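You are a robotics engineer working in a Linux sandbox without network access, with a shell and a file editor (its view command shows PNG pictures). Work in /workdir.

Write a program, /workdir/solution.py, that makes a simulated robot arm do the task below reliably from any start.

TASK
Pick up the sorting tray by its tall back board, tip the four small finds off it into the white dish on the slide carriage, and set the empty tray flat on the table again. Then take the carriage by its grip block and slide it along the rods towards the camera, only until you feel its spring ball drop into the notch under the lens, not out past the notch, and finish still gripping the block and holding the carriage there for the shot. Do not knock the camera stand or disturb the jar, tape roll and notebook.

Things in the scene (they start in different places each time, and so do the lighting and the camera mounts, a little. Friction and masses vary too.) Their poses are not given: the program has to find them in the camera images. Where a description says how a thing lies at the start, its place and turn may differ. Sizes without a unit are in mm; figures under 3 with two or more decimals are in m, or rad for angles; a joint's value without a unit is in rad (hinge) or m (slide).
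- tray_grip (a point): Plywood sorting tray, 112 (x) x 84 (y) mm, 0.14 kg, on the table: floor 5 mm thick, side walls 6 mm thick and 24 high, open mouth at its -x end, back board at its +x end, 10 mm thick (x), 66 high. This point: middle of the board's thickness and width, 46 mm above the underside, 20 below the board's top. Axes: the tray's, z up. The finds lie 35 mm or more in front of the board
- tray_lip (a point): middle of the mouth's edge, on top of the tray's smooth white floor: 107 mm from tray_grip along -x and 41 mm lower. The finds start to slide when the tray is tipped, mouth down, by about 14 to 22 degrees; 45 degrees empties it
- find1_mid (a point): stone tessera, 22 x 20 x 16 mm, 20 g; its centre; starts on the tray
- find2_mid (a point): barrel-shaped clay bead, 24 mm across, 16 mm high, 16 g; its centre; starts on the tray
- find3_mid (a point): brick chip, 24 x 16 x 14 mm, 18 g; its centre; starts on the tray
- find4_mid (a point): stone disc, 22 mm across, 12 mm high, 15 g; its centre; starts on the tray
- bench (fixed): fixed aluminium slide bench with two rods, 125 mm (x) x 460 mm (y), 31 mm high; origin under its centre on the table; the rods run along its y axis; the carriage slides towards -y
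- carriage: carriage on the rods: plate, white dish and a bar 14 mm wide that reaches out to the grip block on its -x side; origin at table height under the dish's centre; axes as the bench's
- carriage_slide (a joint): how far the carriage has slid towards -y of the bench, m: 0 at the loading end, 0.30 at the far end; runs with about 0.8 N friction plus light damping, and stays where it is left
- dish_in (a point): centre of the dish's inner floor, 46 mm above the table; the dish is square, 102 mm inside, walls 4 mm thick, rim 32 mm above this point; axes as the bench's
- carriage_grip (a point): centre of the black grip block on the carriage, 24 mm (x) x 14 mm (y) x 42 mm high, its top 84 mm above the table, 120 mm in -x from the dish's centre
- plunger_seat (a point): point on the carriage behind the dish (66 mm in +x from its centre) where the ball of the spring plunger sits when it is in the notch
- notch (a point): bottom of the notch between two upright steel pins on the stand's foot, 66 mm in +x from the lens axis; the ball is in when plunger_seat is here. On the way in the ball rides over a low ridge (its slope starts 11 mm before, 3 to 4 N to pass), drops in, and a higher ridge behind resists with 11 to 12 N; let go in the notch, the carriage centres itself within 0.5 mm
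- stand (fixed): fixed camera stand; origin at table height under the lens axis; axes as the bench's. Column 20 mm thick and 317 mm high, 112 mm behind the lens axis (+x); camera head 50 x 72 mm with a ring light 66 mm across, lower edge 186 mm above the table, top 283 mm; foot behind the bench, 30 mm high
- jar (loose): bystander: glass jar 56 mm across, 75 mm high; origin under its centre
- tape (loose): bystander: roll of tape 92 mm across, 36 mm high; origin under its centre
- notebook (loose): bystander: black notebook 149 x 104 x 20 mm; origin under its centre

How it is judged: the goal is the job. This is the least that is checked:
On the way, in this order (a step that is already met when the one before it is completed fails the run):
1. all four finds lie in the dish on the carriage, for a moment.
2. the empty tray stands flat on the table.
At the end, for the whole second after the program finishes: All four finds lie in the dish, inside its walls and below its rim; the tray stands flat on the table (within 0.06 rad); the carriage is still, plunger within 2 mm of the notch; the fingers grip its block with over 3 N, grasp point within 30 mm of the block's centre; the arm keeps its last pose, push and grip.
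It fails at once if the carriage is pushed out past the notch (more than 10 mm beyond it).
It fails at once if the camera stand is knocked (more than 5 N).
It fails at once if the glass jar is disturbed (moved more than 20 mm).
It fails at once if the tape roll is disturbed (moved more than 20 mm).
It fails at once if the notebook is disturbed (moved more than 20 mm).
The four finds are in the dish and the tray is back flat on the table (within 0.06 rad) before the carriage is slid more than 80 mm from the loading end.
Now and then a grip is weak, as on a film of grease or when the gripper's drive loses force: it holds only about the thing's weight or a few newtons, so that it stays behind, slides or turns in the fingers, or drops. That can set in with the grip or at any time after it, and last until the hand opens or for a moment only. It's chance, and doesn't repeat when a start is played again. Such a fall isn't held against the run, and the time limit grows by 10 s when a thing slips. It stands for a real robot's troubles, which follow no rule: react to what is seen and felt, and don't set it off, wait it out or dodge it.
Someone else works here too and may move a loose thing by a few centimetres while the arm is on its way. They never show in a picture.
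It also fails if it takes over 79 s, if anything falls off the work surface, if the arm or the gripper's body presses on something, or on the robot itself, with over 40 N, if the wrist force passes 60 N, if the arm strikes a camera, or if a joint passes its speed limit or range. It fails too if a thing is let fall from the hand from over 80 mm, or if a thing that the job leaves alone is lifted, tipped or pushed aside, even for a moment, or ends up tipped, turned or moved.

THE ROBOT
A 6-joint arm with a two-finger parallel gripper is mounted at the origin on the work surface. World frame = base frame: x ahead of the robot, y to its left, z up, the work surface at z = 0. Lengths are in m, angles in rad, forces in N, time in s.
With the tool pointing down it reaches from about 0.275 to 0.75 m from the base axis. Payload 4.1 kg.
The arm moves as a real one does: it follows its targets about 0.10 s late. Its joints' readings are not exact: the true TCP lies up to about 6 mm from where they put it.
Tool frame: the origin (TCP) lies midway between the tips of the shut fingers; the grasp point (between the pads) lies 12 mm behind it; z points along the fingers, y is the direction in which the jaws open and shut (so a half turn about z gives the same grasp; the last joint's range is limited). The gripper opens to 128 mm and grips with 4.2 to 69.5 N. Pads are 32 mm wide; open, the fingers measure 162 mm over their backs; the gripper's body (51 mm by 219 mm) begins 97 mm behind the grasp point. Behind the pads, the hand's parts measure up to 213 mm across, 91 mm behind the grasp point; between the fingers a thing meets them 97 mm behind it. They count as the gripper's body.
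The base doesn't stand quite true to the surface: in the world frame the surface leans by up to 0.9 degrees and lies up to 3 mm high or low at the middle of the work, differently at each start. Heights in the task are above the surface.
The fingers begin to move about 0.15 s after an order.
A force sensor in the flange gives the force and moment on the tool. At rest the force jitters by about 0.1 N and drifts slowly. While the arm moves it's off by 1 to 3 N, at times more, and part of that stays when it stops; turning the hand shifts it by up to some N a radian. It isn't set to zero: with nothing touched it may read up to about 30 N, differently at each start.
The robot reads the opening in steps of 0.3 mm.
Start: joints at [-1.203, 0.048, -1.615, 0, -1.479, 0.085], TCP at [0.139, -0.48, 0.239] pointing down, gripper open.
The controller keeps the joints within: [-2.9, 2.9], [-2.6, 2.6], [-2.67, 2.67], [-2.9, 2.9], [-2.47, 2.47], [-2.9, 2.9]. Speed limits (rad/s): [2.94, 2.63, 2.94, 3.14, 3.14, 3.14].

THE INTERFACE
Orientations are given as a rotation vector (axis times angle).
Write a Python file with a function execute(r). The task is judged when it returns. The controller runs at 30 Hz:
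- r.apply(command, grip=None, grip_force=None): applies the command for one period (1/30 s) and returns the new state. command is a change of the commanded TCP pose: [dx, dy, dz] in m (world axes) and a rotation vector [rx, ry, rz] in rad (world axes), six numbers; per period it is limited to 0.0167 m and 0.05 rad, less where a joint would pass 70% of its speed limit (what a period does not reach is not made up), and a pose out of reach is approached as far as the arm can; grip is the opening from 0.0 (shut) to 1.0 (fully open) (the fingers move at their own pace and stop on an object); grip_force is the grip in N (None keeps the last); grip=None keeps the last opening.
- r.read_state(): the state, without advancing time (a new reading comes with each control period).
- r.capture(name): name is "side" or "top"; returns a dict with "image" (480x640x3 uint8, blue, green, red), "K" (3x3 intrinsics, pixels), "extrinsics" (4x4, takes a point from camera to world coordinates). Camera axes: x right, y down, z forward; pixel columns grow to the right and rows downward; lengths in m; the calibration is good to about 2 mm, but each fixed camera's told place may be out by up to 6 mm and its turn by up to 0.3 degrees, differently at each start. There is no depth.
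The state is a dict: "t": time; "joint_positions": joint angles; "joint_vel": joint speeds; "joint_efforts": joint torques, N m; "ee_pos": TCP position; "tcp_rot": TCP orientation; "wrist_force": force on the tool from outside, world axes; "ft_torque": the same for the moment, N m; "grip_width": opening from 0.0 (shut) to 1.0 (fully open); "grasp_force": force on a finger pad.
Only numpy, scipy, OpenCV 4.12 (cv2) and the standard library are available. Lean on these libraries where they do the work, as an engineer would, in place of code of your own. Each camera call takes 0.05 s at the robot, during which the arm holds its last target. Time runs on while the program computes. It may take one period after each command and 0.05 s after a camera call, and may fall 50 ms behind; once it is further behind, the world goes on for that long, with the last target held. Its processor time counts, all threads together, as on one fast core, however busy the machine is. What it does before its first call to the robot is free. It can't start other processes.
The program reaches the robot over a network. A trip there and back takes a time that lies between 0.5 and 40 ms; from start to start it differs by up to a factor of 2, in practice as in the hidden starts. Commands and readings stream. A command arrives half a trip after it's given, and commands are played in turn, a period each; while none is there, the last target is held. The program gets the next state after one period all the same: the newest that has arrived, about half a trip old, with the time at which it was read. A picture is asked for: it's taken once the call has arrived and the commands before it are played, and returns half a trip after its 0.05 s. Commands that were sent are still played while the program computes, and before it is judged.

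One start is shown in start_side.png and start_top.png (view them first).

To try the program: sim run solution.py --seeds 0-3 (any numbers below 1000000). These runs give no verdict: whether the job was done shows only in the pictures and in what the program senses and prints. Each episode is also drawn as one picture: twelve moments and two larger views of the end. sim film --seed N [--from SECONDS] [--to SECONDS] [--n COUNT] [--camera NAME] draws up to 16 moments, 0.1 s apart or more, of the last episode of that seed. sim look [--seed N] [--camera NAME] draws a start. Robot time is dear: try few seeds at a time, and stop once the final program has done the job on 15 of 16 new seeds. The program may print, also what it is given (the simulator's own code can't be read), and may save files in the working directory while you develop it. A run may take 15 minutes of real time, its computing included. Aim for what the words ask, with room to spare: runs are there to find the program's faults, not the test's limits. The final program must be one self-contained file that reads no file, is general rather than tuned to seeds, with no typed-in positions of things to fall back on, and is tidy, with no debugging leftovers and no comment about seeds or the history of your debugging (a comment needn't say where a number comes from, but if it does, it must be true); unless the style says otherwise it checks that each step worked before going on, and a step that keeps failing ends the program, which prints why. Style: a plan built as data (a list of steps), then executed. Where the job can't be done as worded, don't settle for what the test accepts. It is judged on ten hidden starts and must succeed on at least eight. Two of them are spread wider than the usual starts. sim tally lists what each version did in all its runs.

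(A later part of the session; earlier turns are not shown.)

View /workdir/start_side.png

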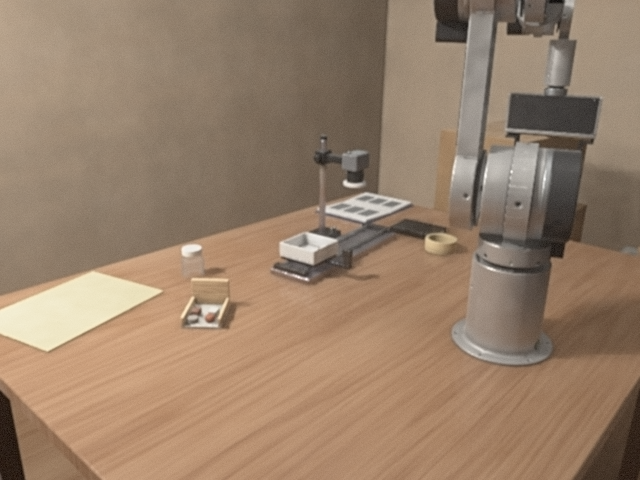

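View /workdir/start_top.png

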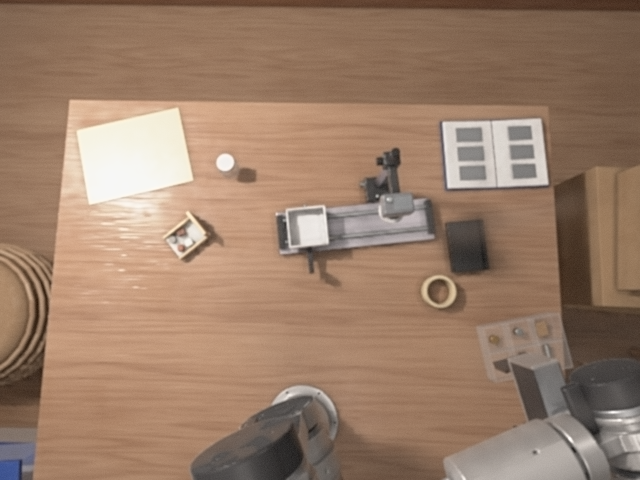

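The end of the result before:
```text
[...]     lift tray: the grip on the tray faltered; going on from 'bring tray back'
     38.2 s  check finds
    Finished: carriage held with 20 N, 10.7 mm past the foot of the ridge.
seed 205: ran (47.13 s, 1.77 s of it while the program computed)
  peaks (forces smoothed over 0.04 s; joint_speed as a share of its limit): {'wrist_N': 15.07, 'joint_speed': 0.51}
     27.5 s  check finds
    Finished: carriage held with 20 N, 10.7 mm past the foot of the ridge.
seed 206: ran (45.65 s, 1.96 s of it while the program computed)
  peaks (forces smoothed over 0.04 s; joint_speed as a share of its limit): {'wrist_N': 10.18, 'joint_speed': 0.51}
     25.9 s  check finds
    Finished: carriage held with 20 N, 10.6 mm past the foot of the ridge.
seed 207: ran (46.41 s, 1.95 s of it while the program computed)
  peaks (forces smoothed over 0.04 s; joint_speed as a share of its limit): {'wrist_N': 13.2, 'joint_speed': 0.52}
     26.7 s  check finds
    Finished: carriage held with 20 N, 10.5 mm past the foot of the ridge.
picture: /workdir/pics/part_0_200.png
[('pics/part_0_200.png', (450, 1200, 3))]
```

```bash
cd /workdir; sim run solution.py --seeds 208-215 > dev/f2.txt; grep -E "^seed.*(ran|stop)|peaks|going|Giv|Fini|rror" dev/f2.txt
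```

View /workdir/pics/part_0_200.png

```text
seed 208: ran (45.42 s, 1.68 s of it while the program computed)
  peaks (forces smoothed over 0.04 s; joint_speed as a share of its limit): {'wrist_N': 9.71, 'joint_speed': 0.5}
    Finished: carriage held with 20 N, 10.6 mm past the foot of the ridge.
seed 209: ran (46.23 s, 2.13 s of it while the program computed)
  peaks (forces smoothed over 0.04 s; joint_speed as a share of its limit): {'wrist_N': 8.17, 'joint_speed': 0.5}
    Finished: carriage held with 20 N, 10.7 mm past the foot of the ridge.
seed 210: ran (44.26 s, 1.55 s of it while the program computed)
  peaks (forces smoothed over 0.04 s; joint_speed as a share of its limit): {'wrist_N': 20.12, 'joint_speed': 0.52}
    Finished: carriage held with 20 N, 10.4 mm past the foot of the ridge.
seed 211: ran (43.53 s, 1.72 s of it while the program computed)
  peaks (forces smoothed over 0.04 s; joint_speed as a share of its limit): {'wrist_N': 12.05, 'joint_speed': 0.53}
    Finished: carriage held with 20 N, 10.3 mm past the foot of the ridge.
seed 212: ran (45.44 s, 1.62 s of it while the program computed)
  peaks (forces smoothed over 0.04 s; joint_speed as a share of its limit): {'wrist_N': 7.05, 'joint_speed': 0.52}
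    Finished: carriage held with 20 N, 10.4 mm past the foot of the ridge.
seed 213: ran (43.83 s, 1.82 s of it while the program computed)
  peaks (forces smoothed over 0.04 s; joint_speed as a share of its limit): {'wrist_N': 8.37, 'joint_speed': 0.5}
    Finished: carriage held with 20 N, 10.7 mm past the foot of the ridge.
seed 214: ran (44.36 s, 1.62 s of it while the program computed)
  peaks (forces smoothed over 0.04 s; joint_speed as a share of its limit): {'wrist_N': 7.92, 'joint_speed': 0.51}
    Finished: carriage held with 20 N, 10.8 mm past the foot of the ridge.
seed 215: ran (45.38 s, 1.59 s of it while the program computed)
  peaks (forces smoothed over 0.04 s; joint_speed as a share of its limit): {'wrist_N': 7.4, 'joint_speed': 0.49}
    Finished: carriage held with 20 N, 10.6 mm past the foot of the ridge.
```

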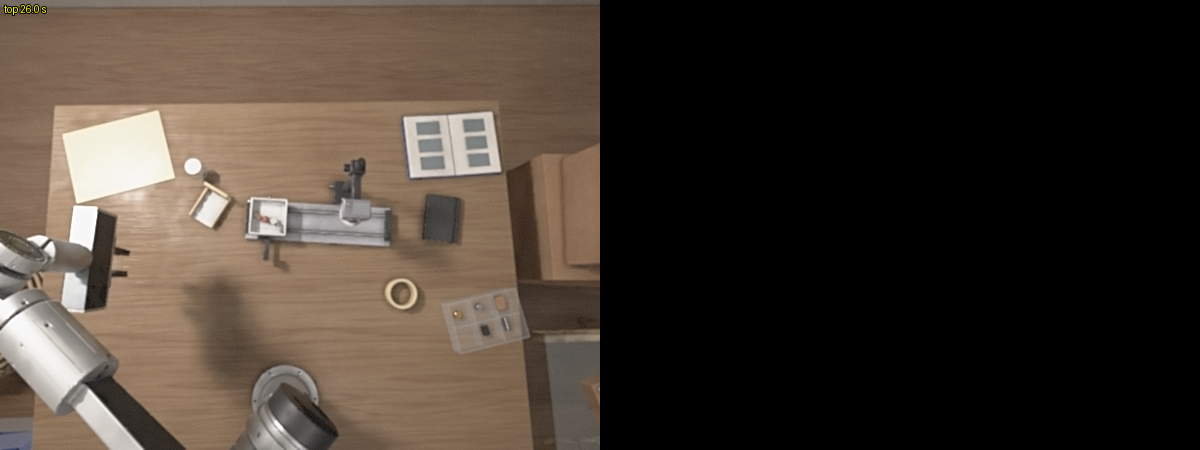

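```bash
cd /workdir; cat > dev/ver.py <<'E'
import re,subprocess,cv2,numpy as np
txt=open('dev/f1.txt').read()+open('dev/f2.txt').read();o=[];e=[]
for sd in range(200,216):
    t=float(re.search(rf'seed {sd}: ran.*?([\d.]+) s  reach for block',txt,re.S)[1])
    f=subprocess.run(f'sim film --seed {sd} --from {t} --to {t+.2} --n 1 --camera top',shell=True,capture_output=True,text=True).stdout.split()[-1]
    im=cv2.imread(f);L=np.log(cv2.GaussianBlur(im.astype(np.float32),(0,0),1.2)+4);y=(2*L[...,1]-L[...,0]-L[...,2])[150:260,180:340]
    v,u=np.unravel_index(cv2.GaussianBlur(y,(0,0),1.5).argmin(),y.shape);u+=180;v+=144
    c=cv2.resize(im[v-32:v+32,u-32:u+32],(400,400),interpolation=cv2.INTER_CUBIC);cv2.putText(c,str(sd),(5,22),0,.8,(0,0,255),2);o.append(c)
    F=cv2.imread(re.search(rf'seed {sd} drawn, picture: (\S+)',txt)[1])[675:]
    c=cv2.resize(np.vstack([F[130:320,90:490],F[110:330,700:1100]]),None,fx=1.1,fy=1.1);cv2.putText(c,str(sd),(5,22),0,.8,(0,0,255),2);e.append(c)
for n,a in(('z',o),('y',e)):cv2.imwrite(f'dev/{n}.png',np.vstack([np.hstack(a[i:i+4]) for i in range(0,16,4)]))
E
python3 dev/ver.py; sim tally | tail -8; grep -nE "LOG|seed|open\(['\"f]|pickle" solution.py; wc -l solution.py; sed -n '/def gather_stray/,$p' solution.py
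```

View /workdir/dev/z.png

View /workdir/dev/y.png

```text
version 23, dev/run.py: 1 runs, on seeds 21; peak wrist force 8 N, highest fall 23 mm, largest shift of a thing to be left alone 0 mm
version 24, dev/run.py: 1 runs, on seeds 22; peak wrist force 3 N, highest fall 12 mm, largest shift of a thing to be left alone 0 mm
version 25, dev/run.py: 1 runs, on seeds 23; peak wrist force 13 N, highest fall 59 mm, largest shift of a thing to be left alone 0 mm
version 26, dev/run.py: 1 runs, on seeds 22; peak wrist force 8 N, highest fall 16 mm, largest shift of a thing to be left alone 0 mm
version 27, dev/run.py: 1 runs, on seeds 13; peak wrist force 9 N, highest fall 76 mm, largest shift of a thing to be left alone 0 mm
version 28, dev/run.py: 1 runs, on seeds 16; peak wrist force 40 N, highest fall 53 mm, largest shift of a thing to be left alone 8 mm
version 29, dev/run.py: 1 runs, on seeds 16; peak wrist force 3 N, highest fall 42 mm, largest shift of a thing to be left alone 0 mm
version 30, solution.py as it stands: 16 runs, on seeds 200-215; peak wrist force 20 N, highest fall 27 mm, largest shift of a thing to be left alone 0 mm
1213 solution.py
    def gather_stray(self, force):
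        """Put one spilled find back on the tray, to be tipped into the dish with the others."""
        arm = self.arm
        if not self.tray_is_flat():
            return None
        if not self.strays:
            return "check finds" if self.poured else None
        for stray in self.strays:
            grasp = self.stray_grasp(stray)
            if grasp is not None:
                break
        else:
            raise StepFailed("no room for the fingers round a spilled find, so the tray must move", "reach for tray")
        arm.set_jaws(JAW_GAP)
        self.travel(raised(grasp, 0.025), CARRY_HEIGHT)
        blocked = arm.lower(grasp, 0.018, 4)
        if not arm.close(force, 0.008, 0.034):
            if not blocked and arm.opening < 0.003:
                self.clutter |= norm(GRID - stray[:2, 3], axis=-1) < 0.01       # nothing solid is there
            arm.open(JAW_GAP)
            raise StepFailed("missed a spilled find", "find tray")
        spot = self.nearer_turn(raised(self.free_spots.pop(0), 0.014) @ DOWN) @ pose(-(inv(grasp) @ stray)[0, 3])
        self.travel(raised(spot, 0.008), CARRY_HEIGHT)
        if arm.opening < 0.008:
            raise StepFailed("dropped a spilled find", "find tray")
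        arm.lower(spot, 0.02, 4)
        arm.open(arm.opening + 0.008)
        self.strays = [T for T in self.strays if T is not stray]
        self.poured = False
        return "gather stray"

    def reach_for_tray(self):
        place, gap = self.finger_room()
        self.hold, self.heading = self.choose_grip(place)
        self.arm.set_jaws(gap)
        self.travel(backed_off(self.tray @ self.hold, 0.07))
        views = self.look()
        self.register_hand(views, 0.006)
        if self.track_tray(views):
            raise StepFailed("the tray has been moved")

    def grip_tray(self, force):
        arm = self.arm
        arm.move(backed_off(self.tray @ self.hold, 0.046), speed=0.15)
        if self.track_tray(self.look()):
            raise StepFailed("the tray has been moved", "reach for tray")
        if not self.straddle(self.tray @ self.hold, 0.038):
            raise StepFailed("the fingers met something on the way down", "find tray")
        self.hold = inv(self.tray) @ arm.target
        if self.tray_is_flat() and self.clearance(TRAY, self.tray) > 0.012:
            self.rest = self.tray
        self.tray_force = force
        for _ in range(3):
            if arm.close(force, 0.007, 0.013):
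                return
            arm.open(0.024)
        raise StepFailed("no firm grip on the back board", "find tray")

    def raise_tray(self, firmly):
        """Lift the tray to carrying height and level it."""
        tray = self.arm.target @ inv(self.hold)
        height = max(CARRY_HEIGHT, tray[2, 3])
        if tilt_of(tray) > 0.06:
            height = max(height, tray[2, 3] + 0.025)
        level = pose(*tray[:2, 3], height, yaw_of(tray))
        if norm(difference(tray, level)) > 0.004:
            self.move_tray(line(self.arm.target, level @ self.hold), firmly, speed=0.15)

    def lift_tray(self):
        self.raise_tray(firmly=True)
        if self.tray_slipped():
            raise StepFailed("the tray slips in the fingers", "bring tray back")
        return "bring tray back" if self.poured or self.strays else None

    def carry_tray(self):
        goal = self.pour_path(self.heading, self.hold)[0]
        self.move_tray(swing(self.arm.target, goal, 0.005, inv(self.hold)), firmly=True, speed=0.22)
        if self.tray_slipped():
            raise StepFailed("the tray slips in the fingers", "bring tray back")

    def tip_tray(self, rate):
        path = self.pour_path(self.heading, self.hold)
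        try:
            self.move_tray([self.arm.target] + path[1:], speed=0.2, turn_rate=rate)
        finally:
            self.poured = tilt_of(self.tray) > EMPTYING_TILT
        self.arm.wait(0.3)
        self.move_tray([raised(T, up) for T, up in zip(path[::-1], np.linspace(0, 0.025, len(path)))])

    def bring_tray_back(self):
        """Bring the tray over its place on the table, or the nearest free one if something stands there now."""
        shifts = sorted(product(np.linspace(-0.06, 0.06, 7), repeat=2), key=norm)
        places = (shifted(self.rest, [x, y, 0]) for x, y in shifts)
        self.rest = next((T for T in places if self.clearance(TRAY, T) > 0.01
                          and all(norm(difference(T, stray)[:2]) > 0.09 for stray in self.strays)), self.rest)
        if norm(difference(self.tray, self.rest)[[0, 1, 5]] * [1, 1, 0.1]) > 0.01:
            self.raise_tray(firmly=False)
            above = at_height(self.rest, CARRY_HEIGHT + 0.01) @ self.hold
            self.move_tray(swing(self.arm.target, above, 0.005, inv(self.hold)))

    def set_tray_down(self):
        arm = self.arm
        if self.tray[2, 3] > self.rest[2, 3] + 0.042:
            self.move_tray(line(arm.target, raised(self.rest, 0.042) @ self.hold), speed=0.15)
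        margin = 0.016 if self.tray_slipped() else 0.009
        if self.tray[2, 3] > self.rest[2, 3] + margin or tilt_of(self.tray) > 0.06:
            self.move_tray(line(arm.target, raised(self.rest, margin) @ self.hold), speed=0.06)
        # A weak grip gives way before the table is felt, so the pictures decide whether the tray stands.
        arm.lower(raised(self.rest, -0.008) @ self.hold, 0.008, 3)
        arm.open(0.026)
        arm.move(at_height(arm.target, CLEAR_HEIGHT), speed=0.2)
        self.tray = self.rest
        if not self.poured:
            return "find tray"

    def check_finds(self):
        self.stand_aside()
        views = self.look()
        self.locate_loose_things(views)
        in_dish = clay_area(views[0], raised(self.carriage, 0.058), 0.051, 0.051)
        on_tray = clay_area(views[0], self.tray @ pose(-0.008, 0, 0.018), 0.044, 0.03)
        if not self.tray_is_flat():
            raise StepFailed("the tray does not stand flat", "reach for tray")
        self.poured = on_tray < 1e-4
        if self.strays or not self.poured:
            raise StepFailed("not all finds are in the dish", "gather stray")
        if in_dish < 3e-5:
            raise StepFailed("the finds are not seen in the dish")

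    # ---- steps with the carriage

    def reach_for_block(self):
        self.arm.set_jaws(JAW_GAP)
        hold = self.nearer_turn(self.carriage @ BLOCK_HOLD)
        self.travel(at_height(hold, CLEAR_HEIGHT))
        views = self.look()
        self.register_hand(views, 0.002)
        if self.track_carriage(views):
            raise StepFailed("the carriage has been moved")
        if not self.straddle(hold, 0.031):
            raise StepFailed("the fingers met something on the way down")

    def grip_block(self, force):
        arm = self.arm
        if arm.opening < 0.02:
            arm.open(0.024)
        self.slider = Slider(arm, self.bench, arm.wait(0.4), force)
        if not arm.close(force, 0.011, 0.017):
            raise StepFailed("no firm grip on the block", "reach for block" if arm.opening < 0.011 else None)

    def to_lens(self):
        """How far the cameras say the carriage still has to go."""
        return -self.stand[:3, 3] @ self.bench[:3, 1] - self.slider.position

    def slide_carriage(self, speed, crawl, short):
        """Slide to `short` of the lens; the last stretch is a crawl that shows the force sensor's drift."""
        slider, pace, running = self.slider, 0, []
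        while self.to_lens() > short:
            pace = min(speed, pace + 0.004, crawl + 3 * max(0, self.to_lens() - short - 0.005))
            slider.advance(pace)
            if pace == crawl:
                running.append(slider.push)
            if slider.push > 9:
                raise StepFailed("the carriage meets resistance", "grip block")
        if len(running) > 8:
            slider.zero = slider.zero + slider.axes[:, 1] * (np.median(running) - slider.RUNNING_PUSH)

    def cross_ridge(self, speed):
        """Creep on until the push has risen on the low ridge and falls away behind it."""
        slider, pushes, peak = self.slider, [], 0
        while self.to_lens() > -0.015:
            if self.ridge is not None and slider.position > self.ridge + 0.008:
                return
            slider.advance(speed)
            pushes.append(slider.push)
            push = np.median(pushes[-5:])
            peak = max(peak, push)
            if self.ridge is None and push > 3:
                self.ridge = slider.position
            if self.ridge is not None and (push < min(peak - 3, 0.5) or slider.push > 9):
                return
        raise StepFailed("felt no ridge before the lens")

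    def feel_notch(self, speed):
        """Follow the ball down into the notch until the ridge behind it is just felt."""
        slider, pushes = self.slider, [0, 0]
        while min(pushes[-2:]) < 2.8:
            if slider.position > self.ridge + 0.015:
                raise StepFailed("felt no notch behind the ridge")
            slider.advance(speed)
            pushes.append(slider.push)
        self.notch = slider.position
        if self.notch < self.ridge + 0.007 and slider.push < 9:
            raise StepFailed("the ball is still on the ridge", "cross ridge")

    def hold_carriage(self):
        """Ease the push off, so that the ball rests at the bottom of the notch, and keep the grip."""
        slider = self.slider
        for _ in range(36):
            slider.advance(-2.5e-4 * np.clip(slider.push - 1.5, 0, 8))
        self.arm.wait(0.3)
        slider.check_grip()
        if abs(slider.position - self.notch) > 0.0012:
            raise StepFailed("the carriage has left the bottom of the notch", "feel notch")


Step = namedtuple("Step", "name action settings")
PLAN = [
    Step("survey", Job.survey, {}),
    Step("find tray", Job.find_tray, {}),
    Step("right tray", Job.right_tray, {"force": 40, "lean": 0.65}),
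    Step("gather stray", Job.gather_stray, {"force": 15}),
    Step("reach for tray", Job.reach_for_tray, {}),
    Step("grip tray", Job.grip_tray, {"force": 50}),
    Step("lift tray", Job.lift_tray, {}),
    Step("carry tray", Job.carry_tray, {}),
    Step("tip tray", Job.tip_tray, {"rate": 0.35}),
    Step("bring tray back", Job.bring_tray_back, {}),
    Step("set tray down", Job.set_tray_down, {}),
    Step("check finds", Job.check_finds, {}),
    Step("reach for block", Job.reach_for_block, {}),
    Step("grip block", Job.grip_block, {"force": 20}),
    Step("slide carriage", Job.slide_carriage, {"speed": 0.06, "crawl": 0.008, "short": 0.023}),
    Step("cross ridge", Job.cross_ridge, {"speed": 0.008}),
    Step("feel notch", Job.feel_notch, {"speed": 0.0025}),
    Step("hold carriage", Job.hold_carriage, {}),
]
TRIES = 4


def execute(r):
    """Run the plan. A step may name the step to go on from, by returning it or through StepFailed."""
    job = Job(r)
    names = [step.name for step in PLAN]
    failures = dict.fromkeys(names, 0)
    index = 0
    while index < len(PLAN):
        step = PLAN[index]
        print(f"{job.arm.state['t']:5.1f} s  {step.name}")
        try:
            resume = step.action(job, **step.settings)
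        except StepFailed as failure:
            failures[step.name] += 1
            if failures[step.name] >= TRIES:
                print(f"Giving up: '{step.name}' failed {TRIES} times: {failure}")
                return
            resume = failure.resume or step.name
            print(f"{step.name}: {failure}; going on from '{resume}'")
        index = names.index(resume) if resume else index + 1
    print(f"Finished: carriage held with {job.arm.squeeze:.0f} N, "
          f"{1000 * (job.slider.position - job.ridge):.1f} mm past the foot of the ridge.")
```

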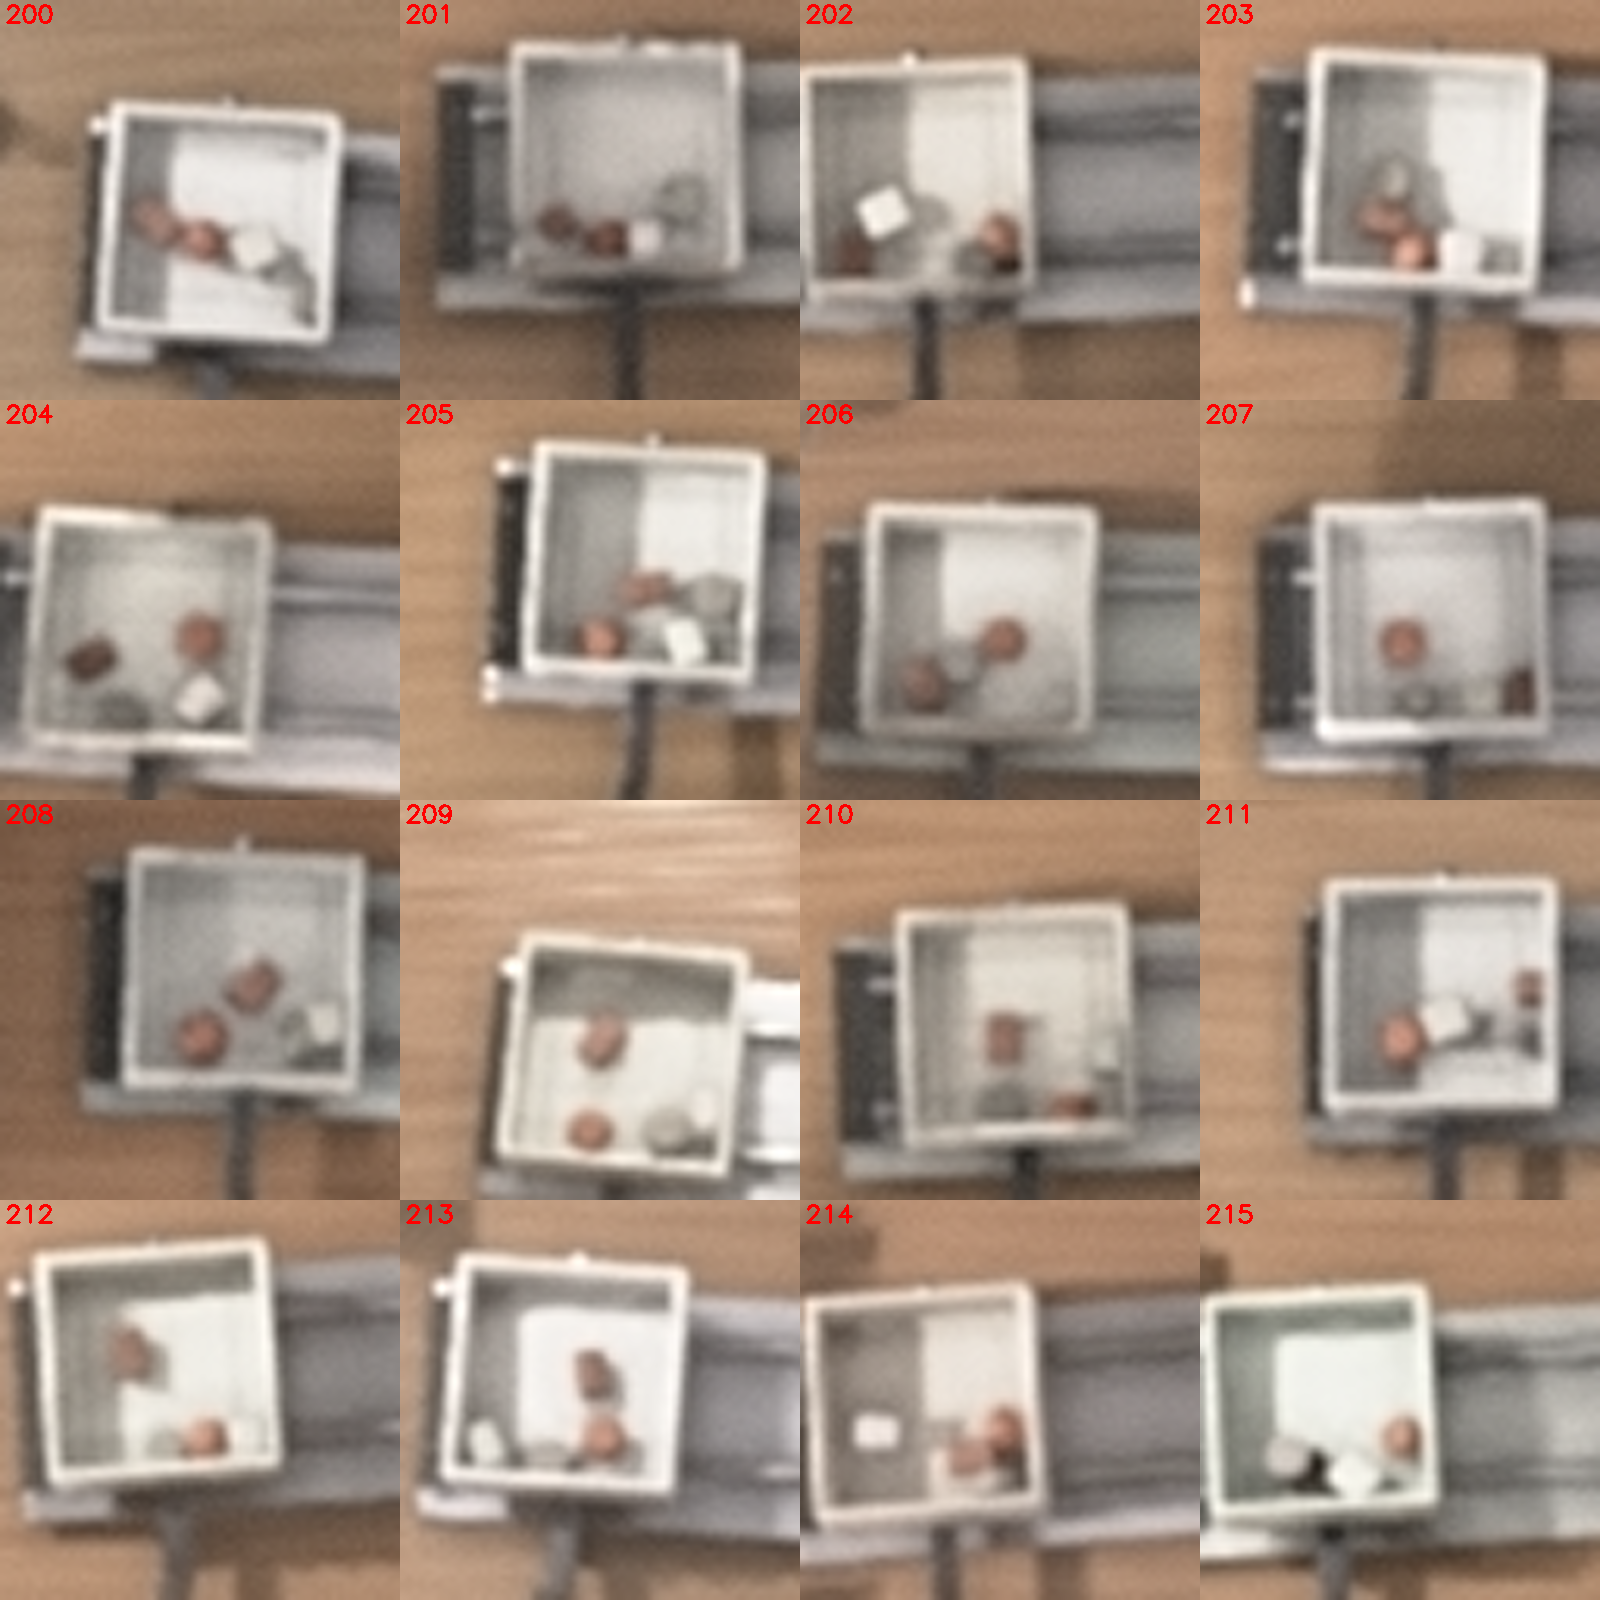

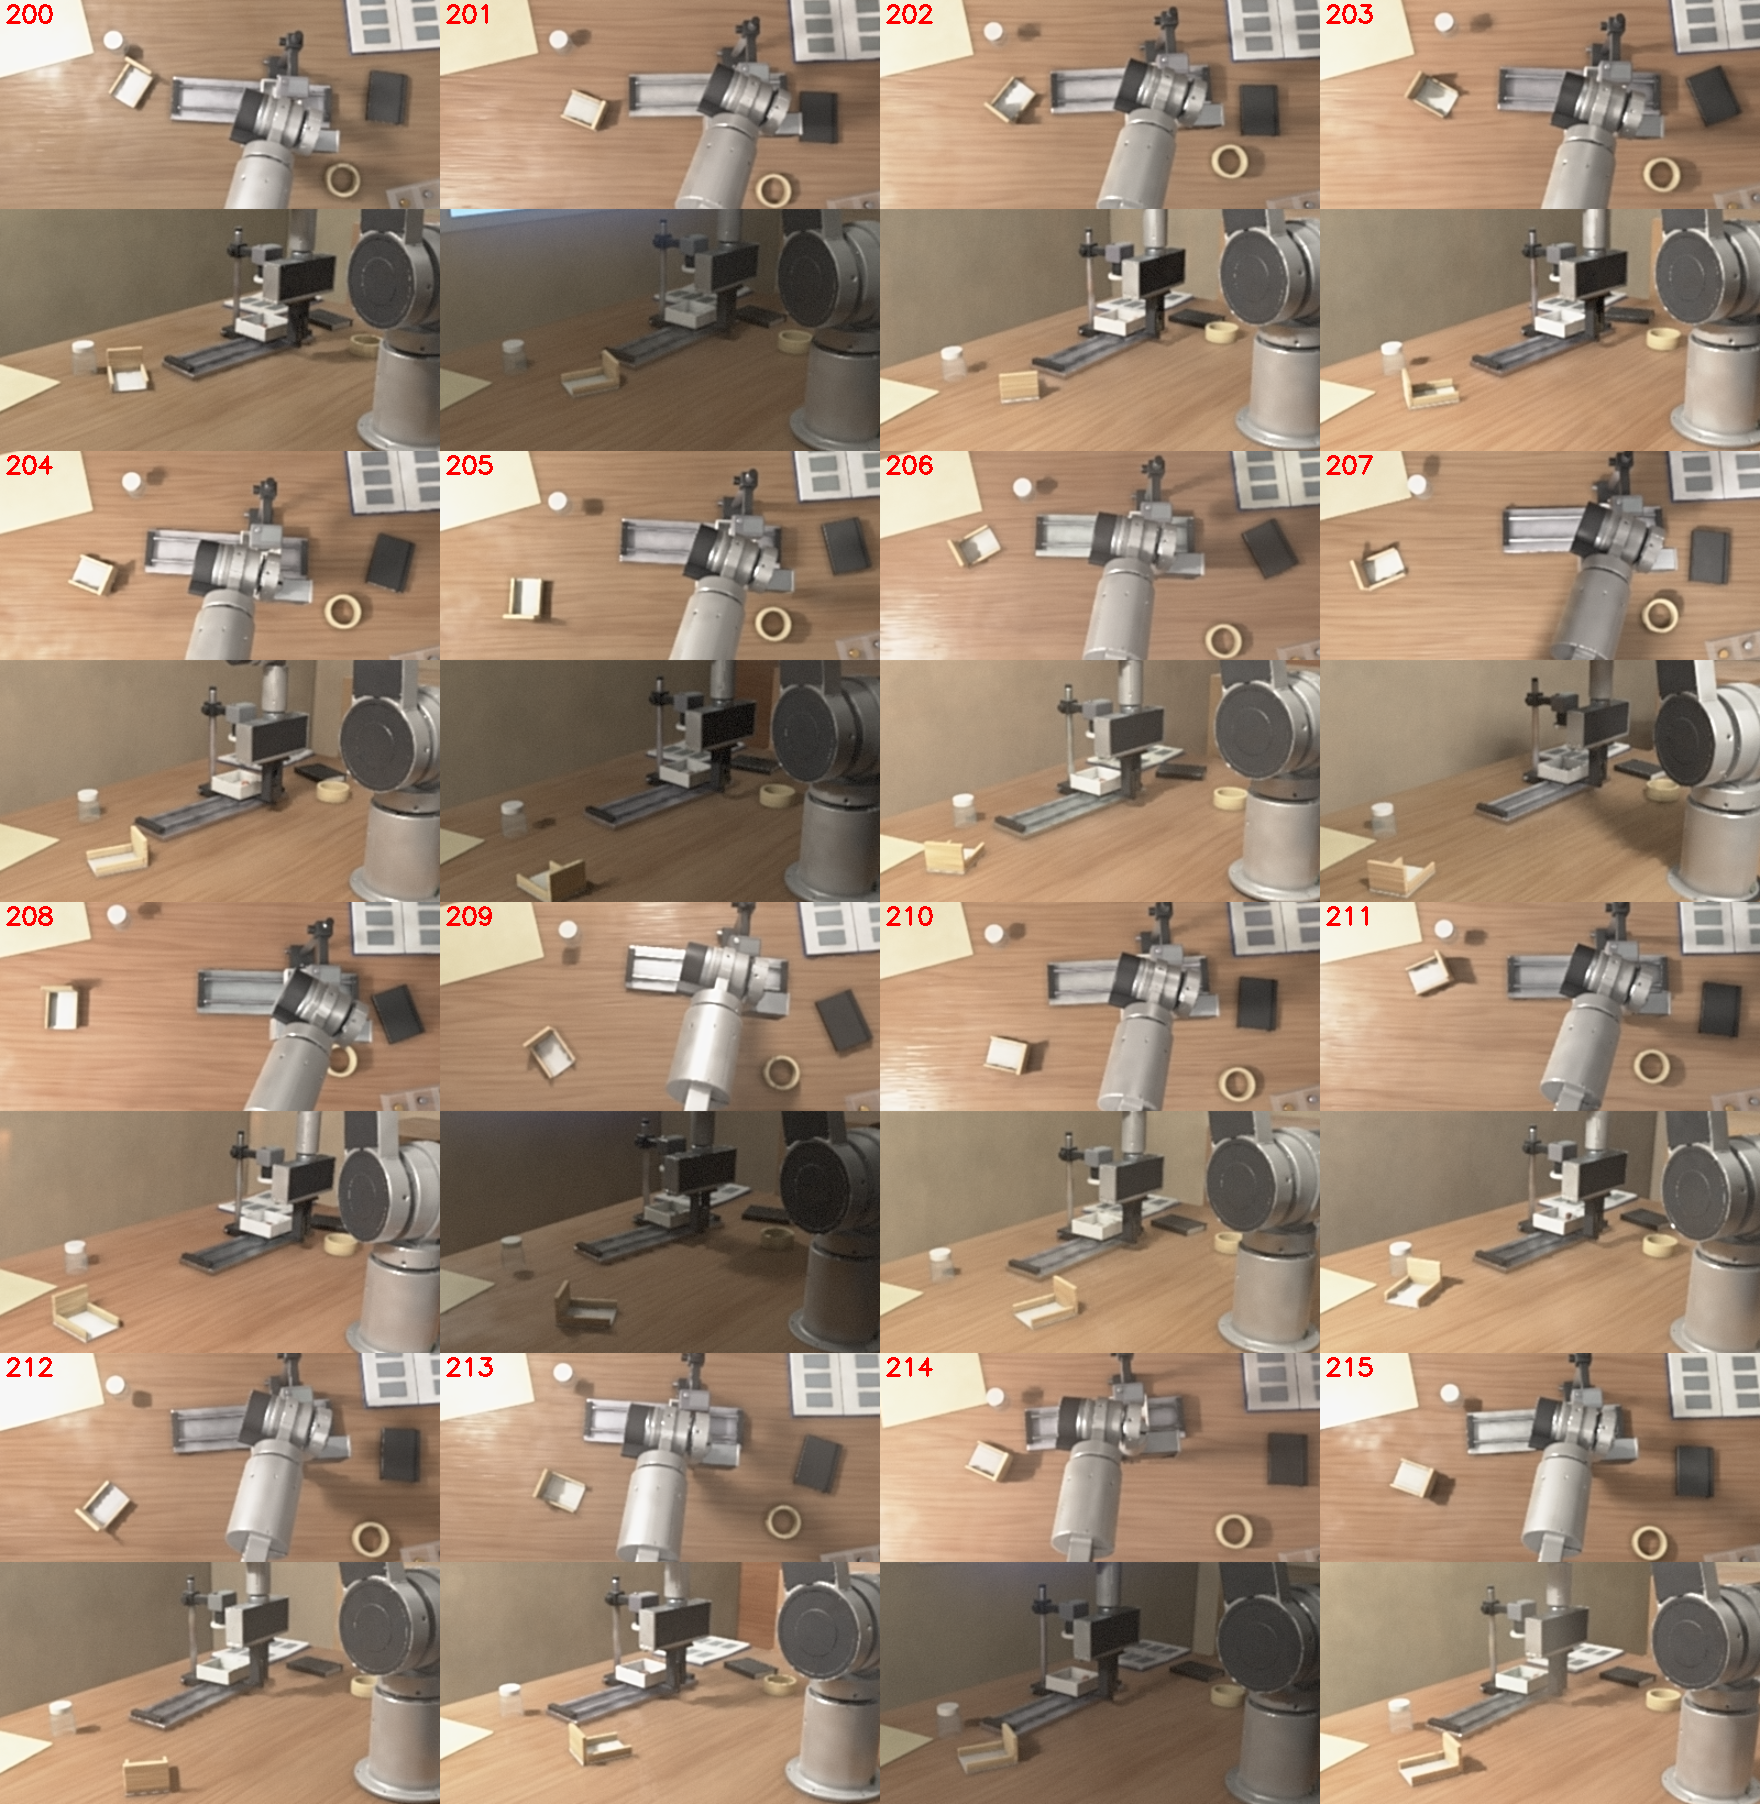

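```bash
cd /workdir; cat > dev/ver2.py <<'E'
import re,subprocess,cv2,numpy as np
txt=open('dev/f1.txt').read()+open('dev/f2.txt').read();o=[]
def fr(sd,t,c='top'):
    return cv2.imread(subprocess.run(f'sim film --seed {sd} --from {t} --to {t+.2} --n 1 --camera {c}',shell=True,capture_output=True,text=True).stdout.split()[-1])
for sd in (215,206,211,214):
    T=lambda n:float(re.search(rf'seed {sd}: ran.*?([\d.]+) s  {n}',txt,re.S)[1])
    im=fr(sd,T('reach for block'));L=np.log(cv2.GaussianBlur(im.astype(np.float32),(0,0),1.2)+4);y=(2*L[...,1]-L[...,0]-L[...,2])[150:260,180:340]
    v,u=np.unravel_index(cv2.GaussianBlur(y,(0,0),1.5).argmin(),y.shape);u+=172;v+=142
    a=T('tip tray')
    o.append(np.hstack([cv2.normalize(cv2.resize(fr(sd,t)[v-30:v+30,u-30:u+30],(320,320),interpolation=cv2.INTER_CUBIC),None,0,255,cv2.NORM_MINMAX) for t in (a+1.4,a+1.7,a+2,a+4.8,T('set tray down'),T('slide carriage'))]))
cv2.imwrite('dev/z.png',np.vstack(o))
t=float(re.search(r'seed 215: ran.*?([\d.]+) s  reach for block',txt,re.S)[1])
cv2.imwrite('dev/y.png',cv2.resize(np.vstack([fr(215,t)[130:300,130:400],fr(215,t,'side')[170:300,130:400]]),None,fx=5,fy=5,interpolation=cv2.INTER_CUBIC))
E
python3 dev/ver2.py; sim tally | cut -c1-190
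```

View /workdir/dev/z.png

View /workdir/dev/y.png

```text
versions 1-18: 63 runs
version 19, dev/run.py: 1 runs, on seeds 18; peak wrist force 7 N, highest fall 22 mm, largest shift of a thing to be left alone 0 mm
version 20, dev/run.py: 1 runs, on seeds 19; peak wrist force 8 N, highest fall 22 mm, largest shift of a thing to be left alone 0 mm
version 21, dev/run.py: 1 runs, on seeds 20; peak wrist force 8 N, highest fall 88 mm, largest shift of a thing to be left alone 0 mm
version 22, dev/run.py: 1 runs, on seeds 15; peak wrist force 14 N, highest fall 22 mm, largest shift of a thing to be left alone 0 mm
version 23, dev/run.py: 1 runs, on seeds 21; peak wrist force 8 N, highest fall 23 mm, largest shift of a thing to be left alone 0 mm
version 24, dev/run.py: 1 runs, on seeds 22; peak wrist force 3 N, highest fall 12 mm, largest shift of a thing to be left alone 0 mm
version 25, dev/run.py: 1 runs, on seeds 23; peak wrist force 13 N, highest fall 59 mm, largest shift of a thing to be left alone 0 mm
version 26, dev/run.py: 1 runs, on seeds 22; peak wrist force 8 N, highest fall 16 mm, largest shift of a thing to be left alone 0 mm
version 27, dev/run.py: 1 runs, on seeds 13; peak wrist force 9 N, highest fall 76 mm, largest shift of a thing to be left alone 0 mm
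version 28, dev/run.py: 1 runs, on seeds 16; peak wrist force 40 N, highest fall 53 mm, largest shift of a thing to be left alone 8 mm
version 29, dev/run.py: 1 runs, on seeds 16; peak wrist force 3 N, highest fall 42 mm, largest shift of a thing to be left alone 0 mm
version 30, solution.py as it stands: 16 runs, on seeds 200-215; peak wrist force 20 N, highest fall 27 mm, largest shift of a thing to be left alone 0 mm
```

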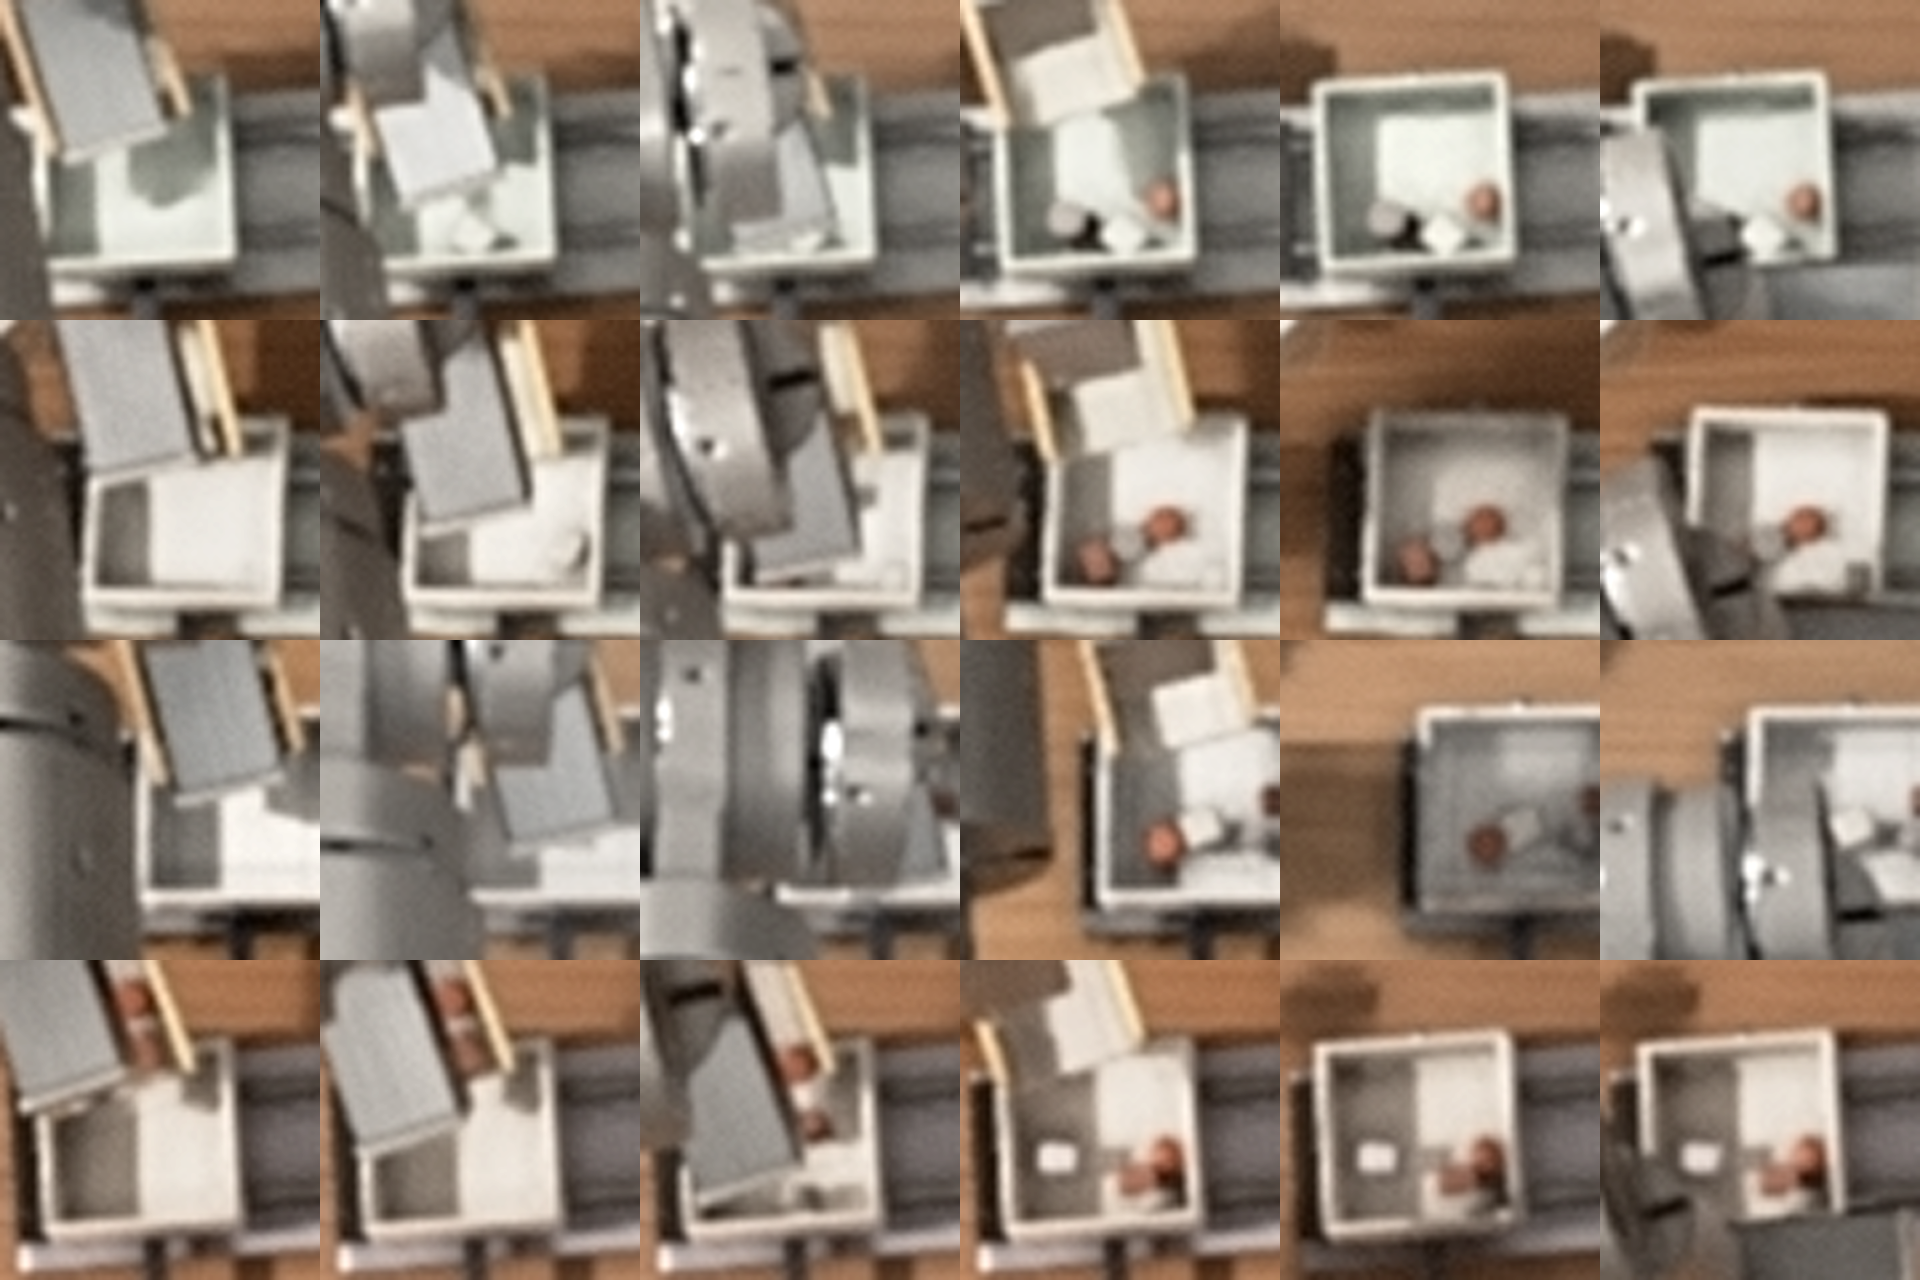

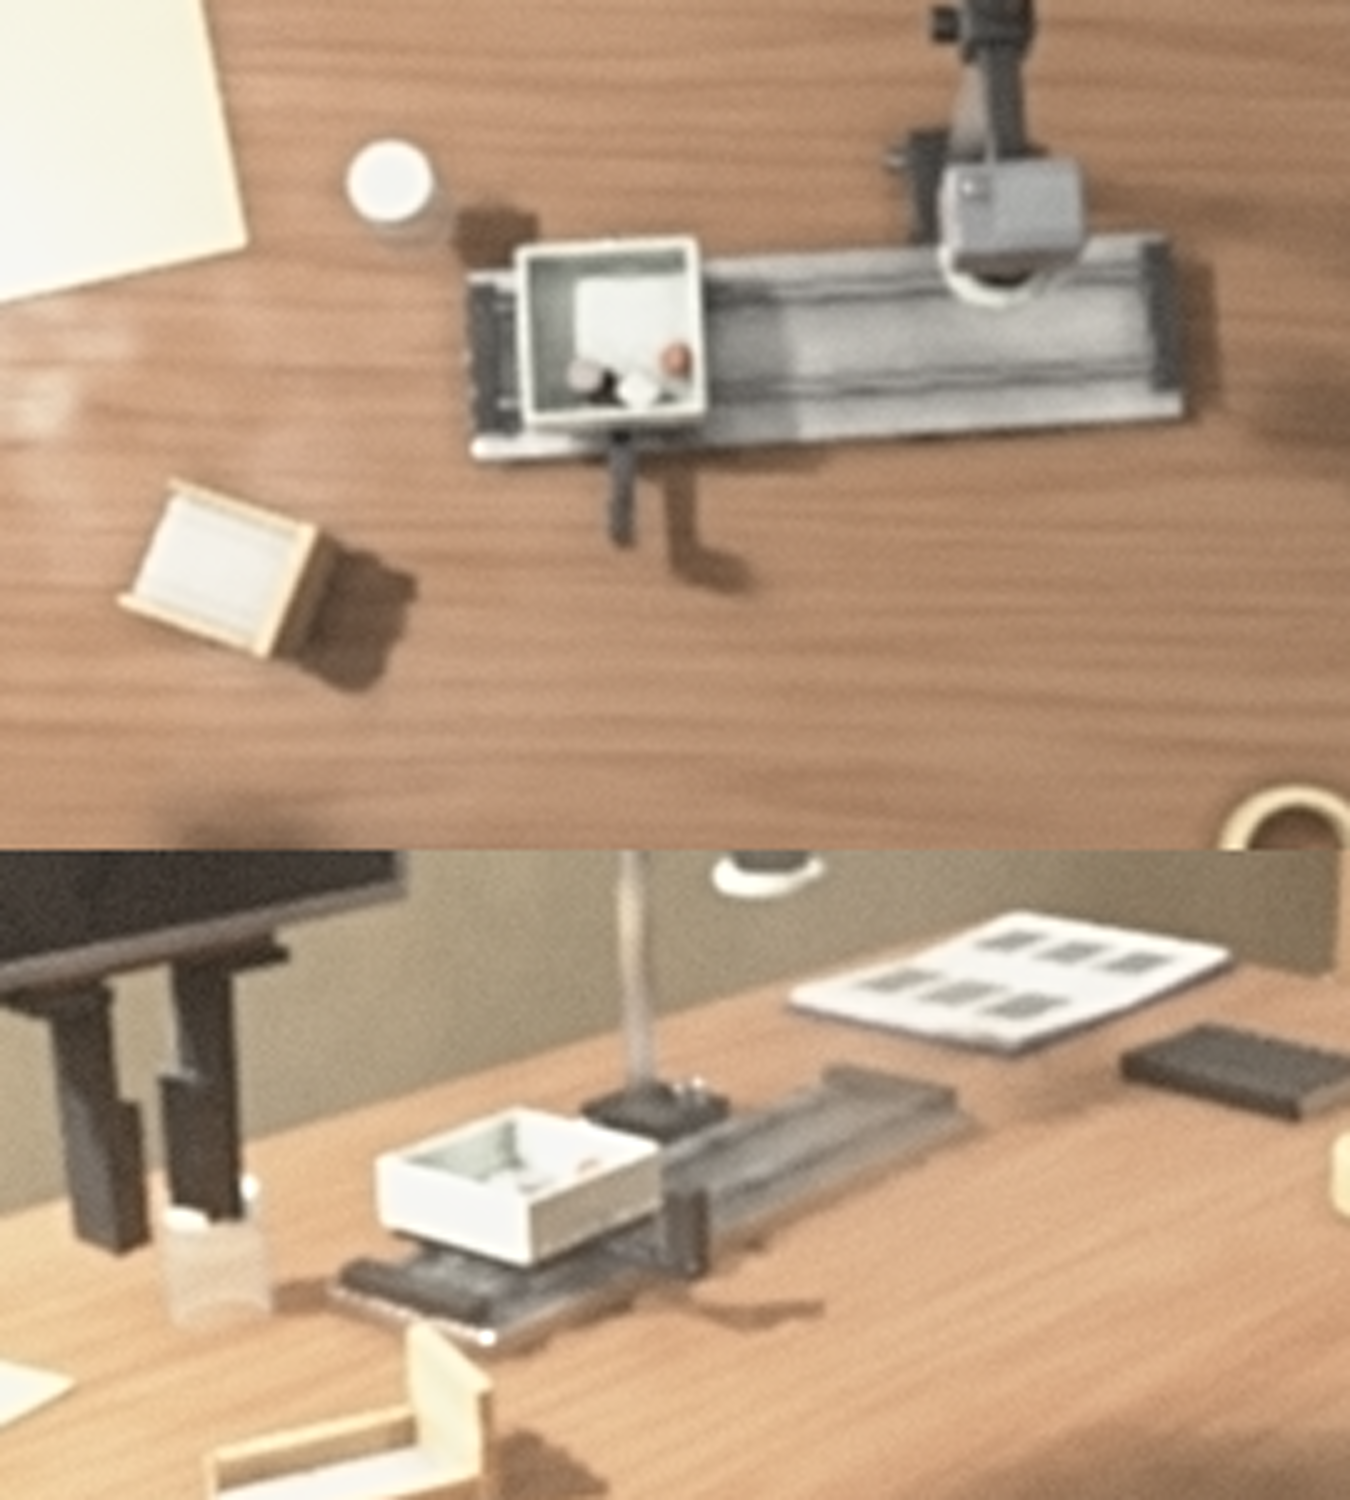

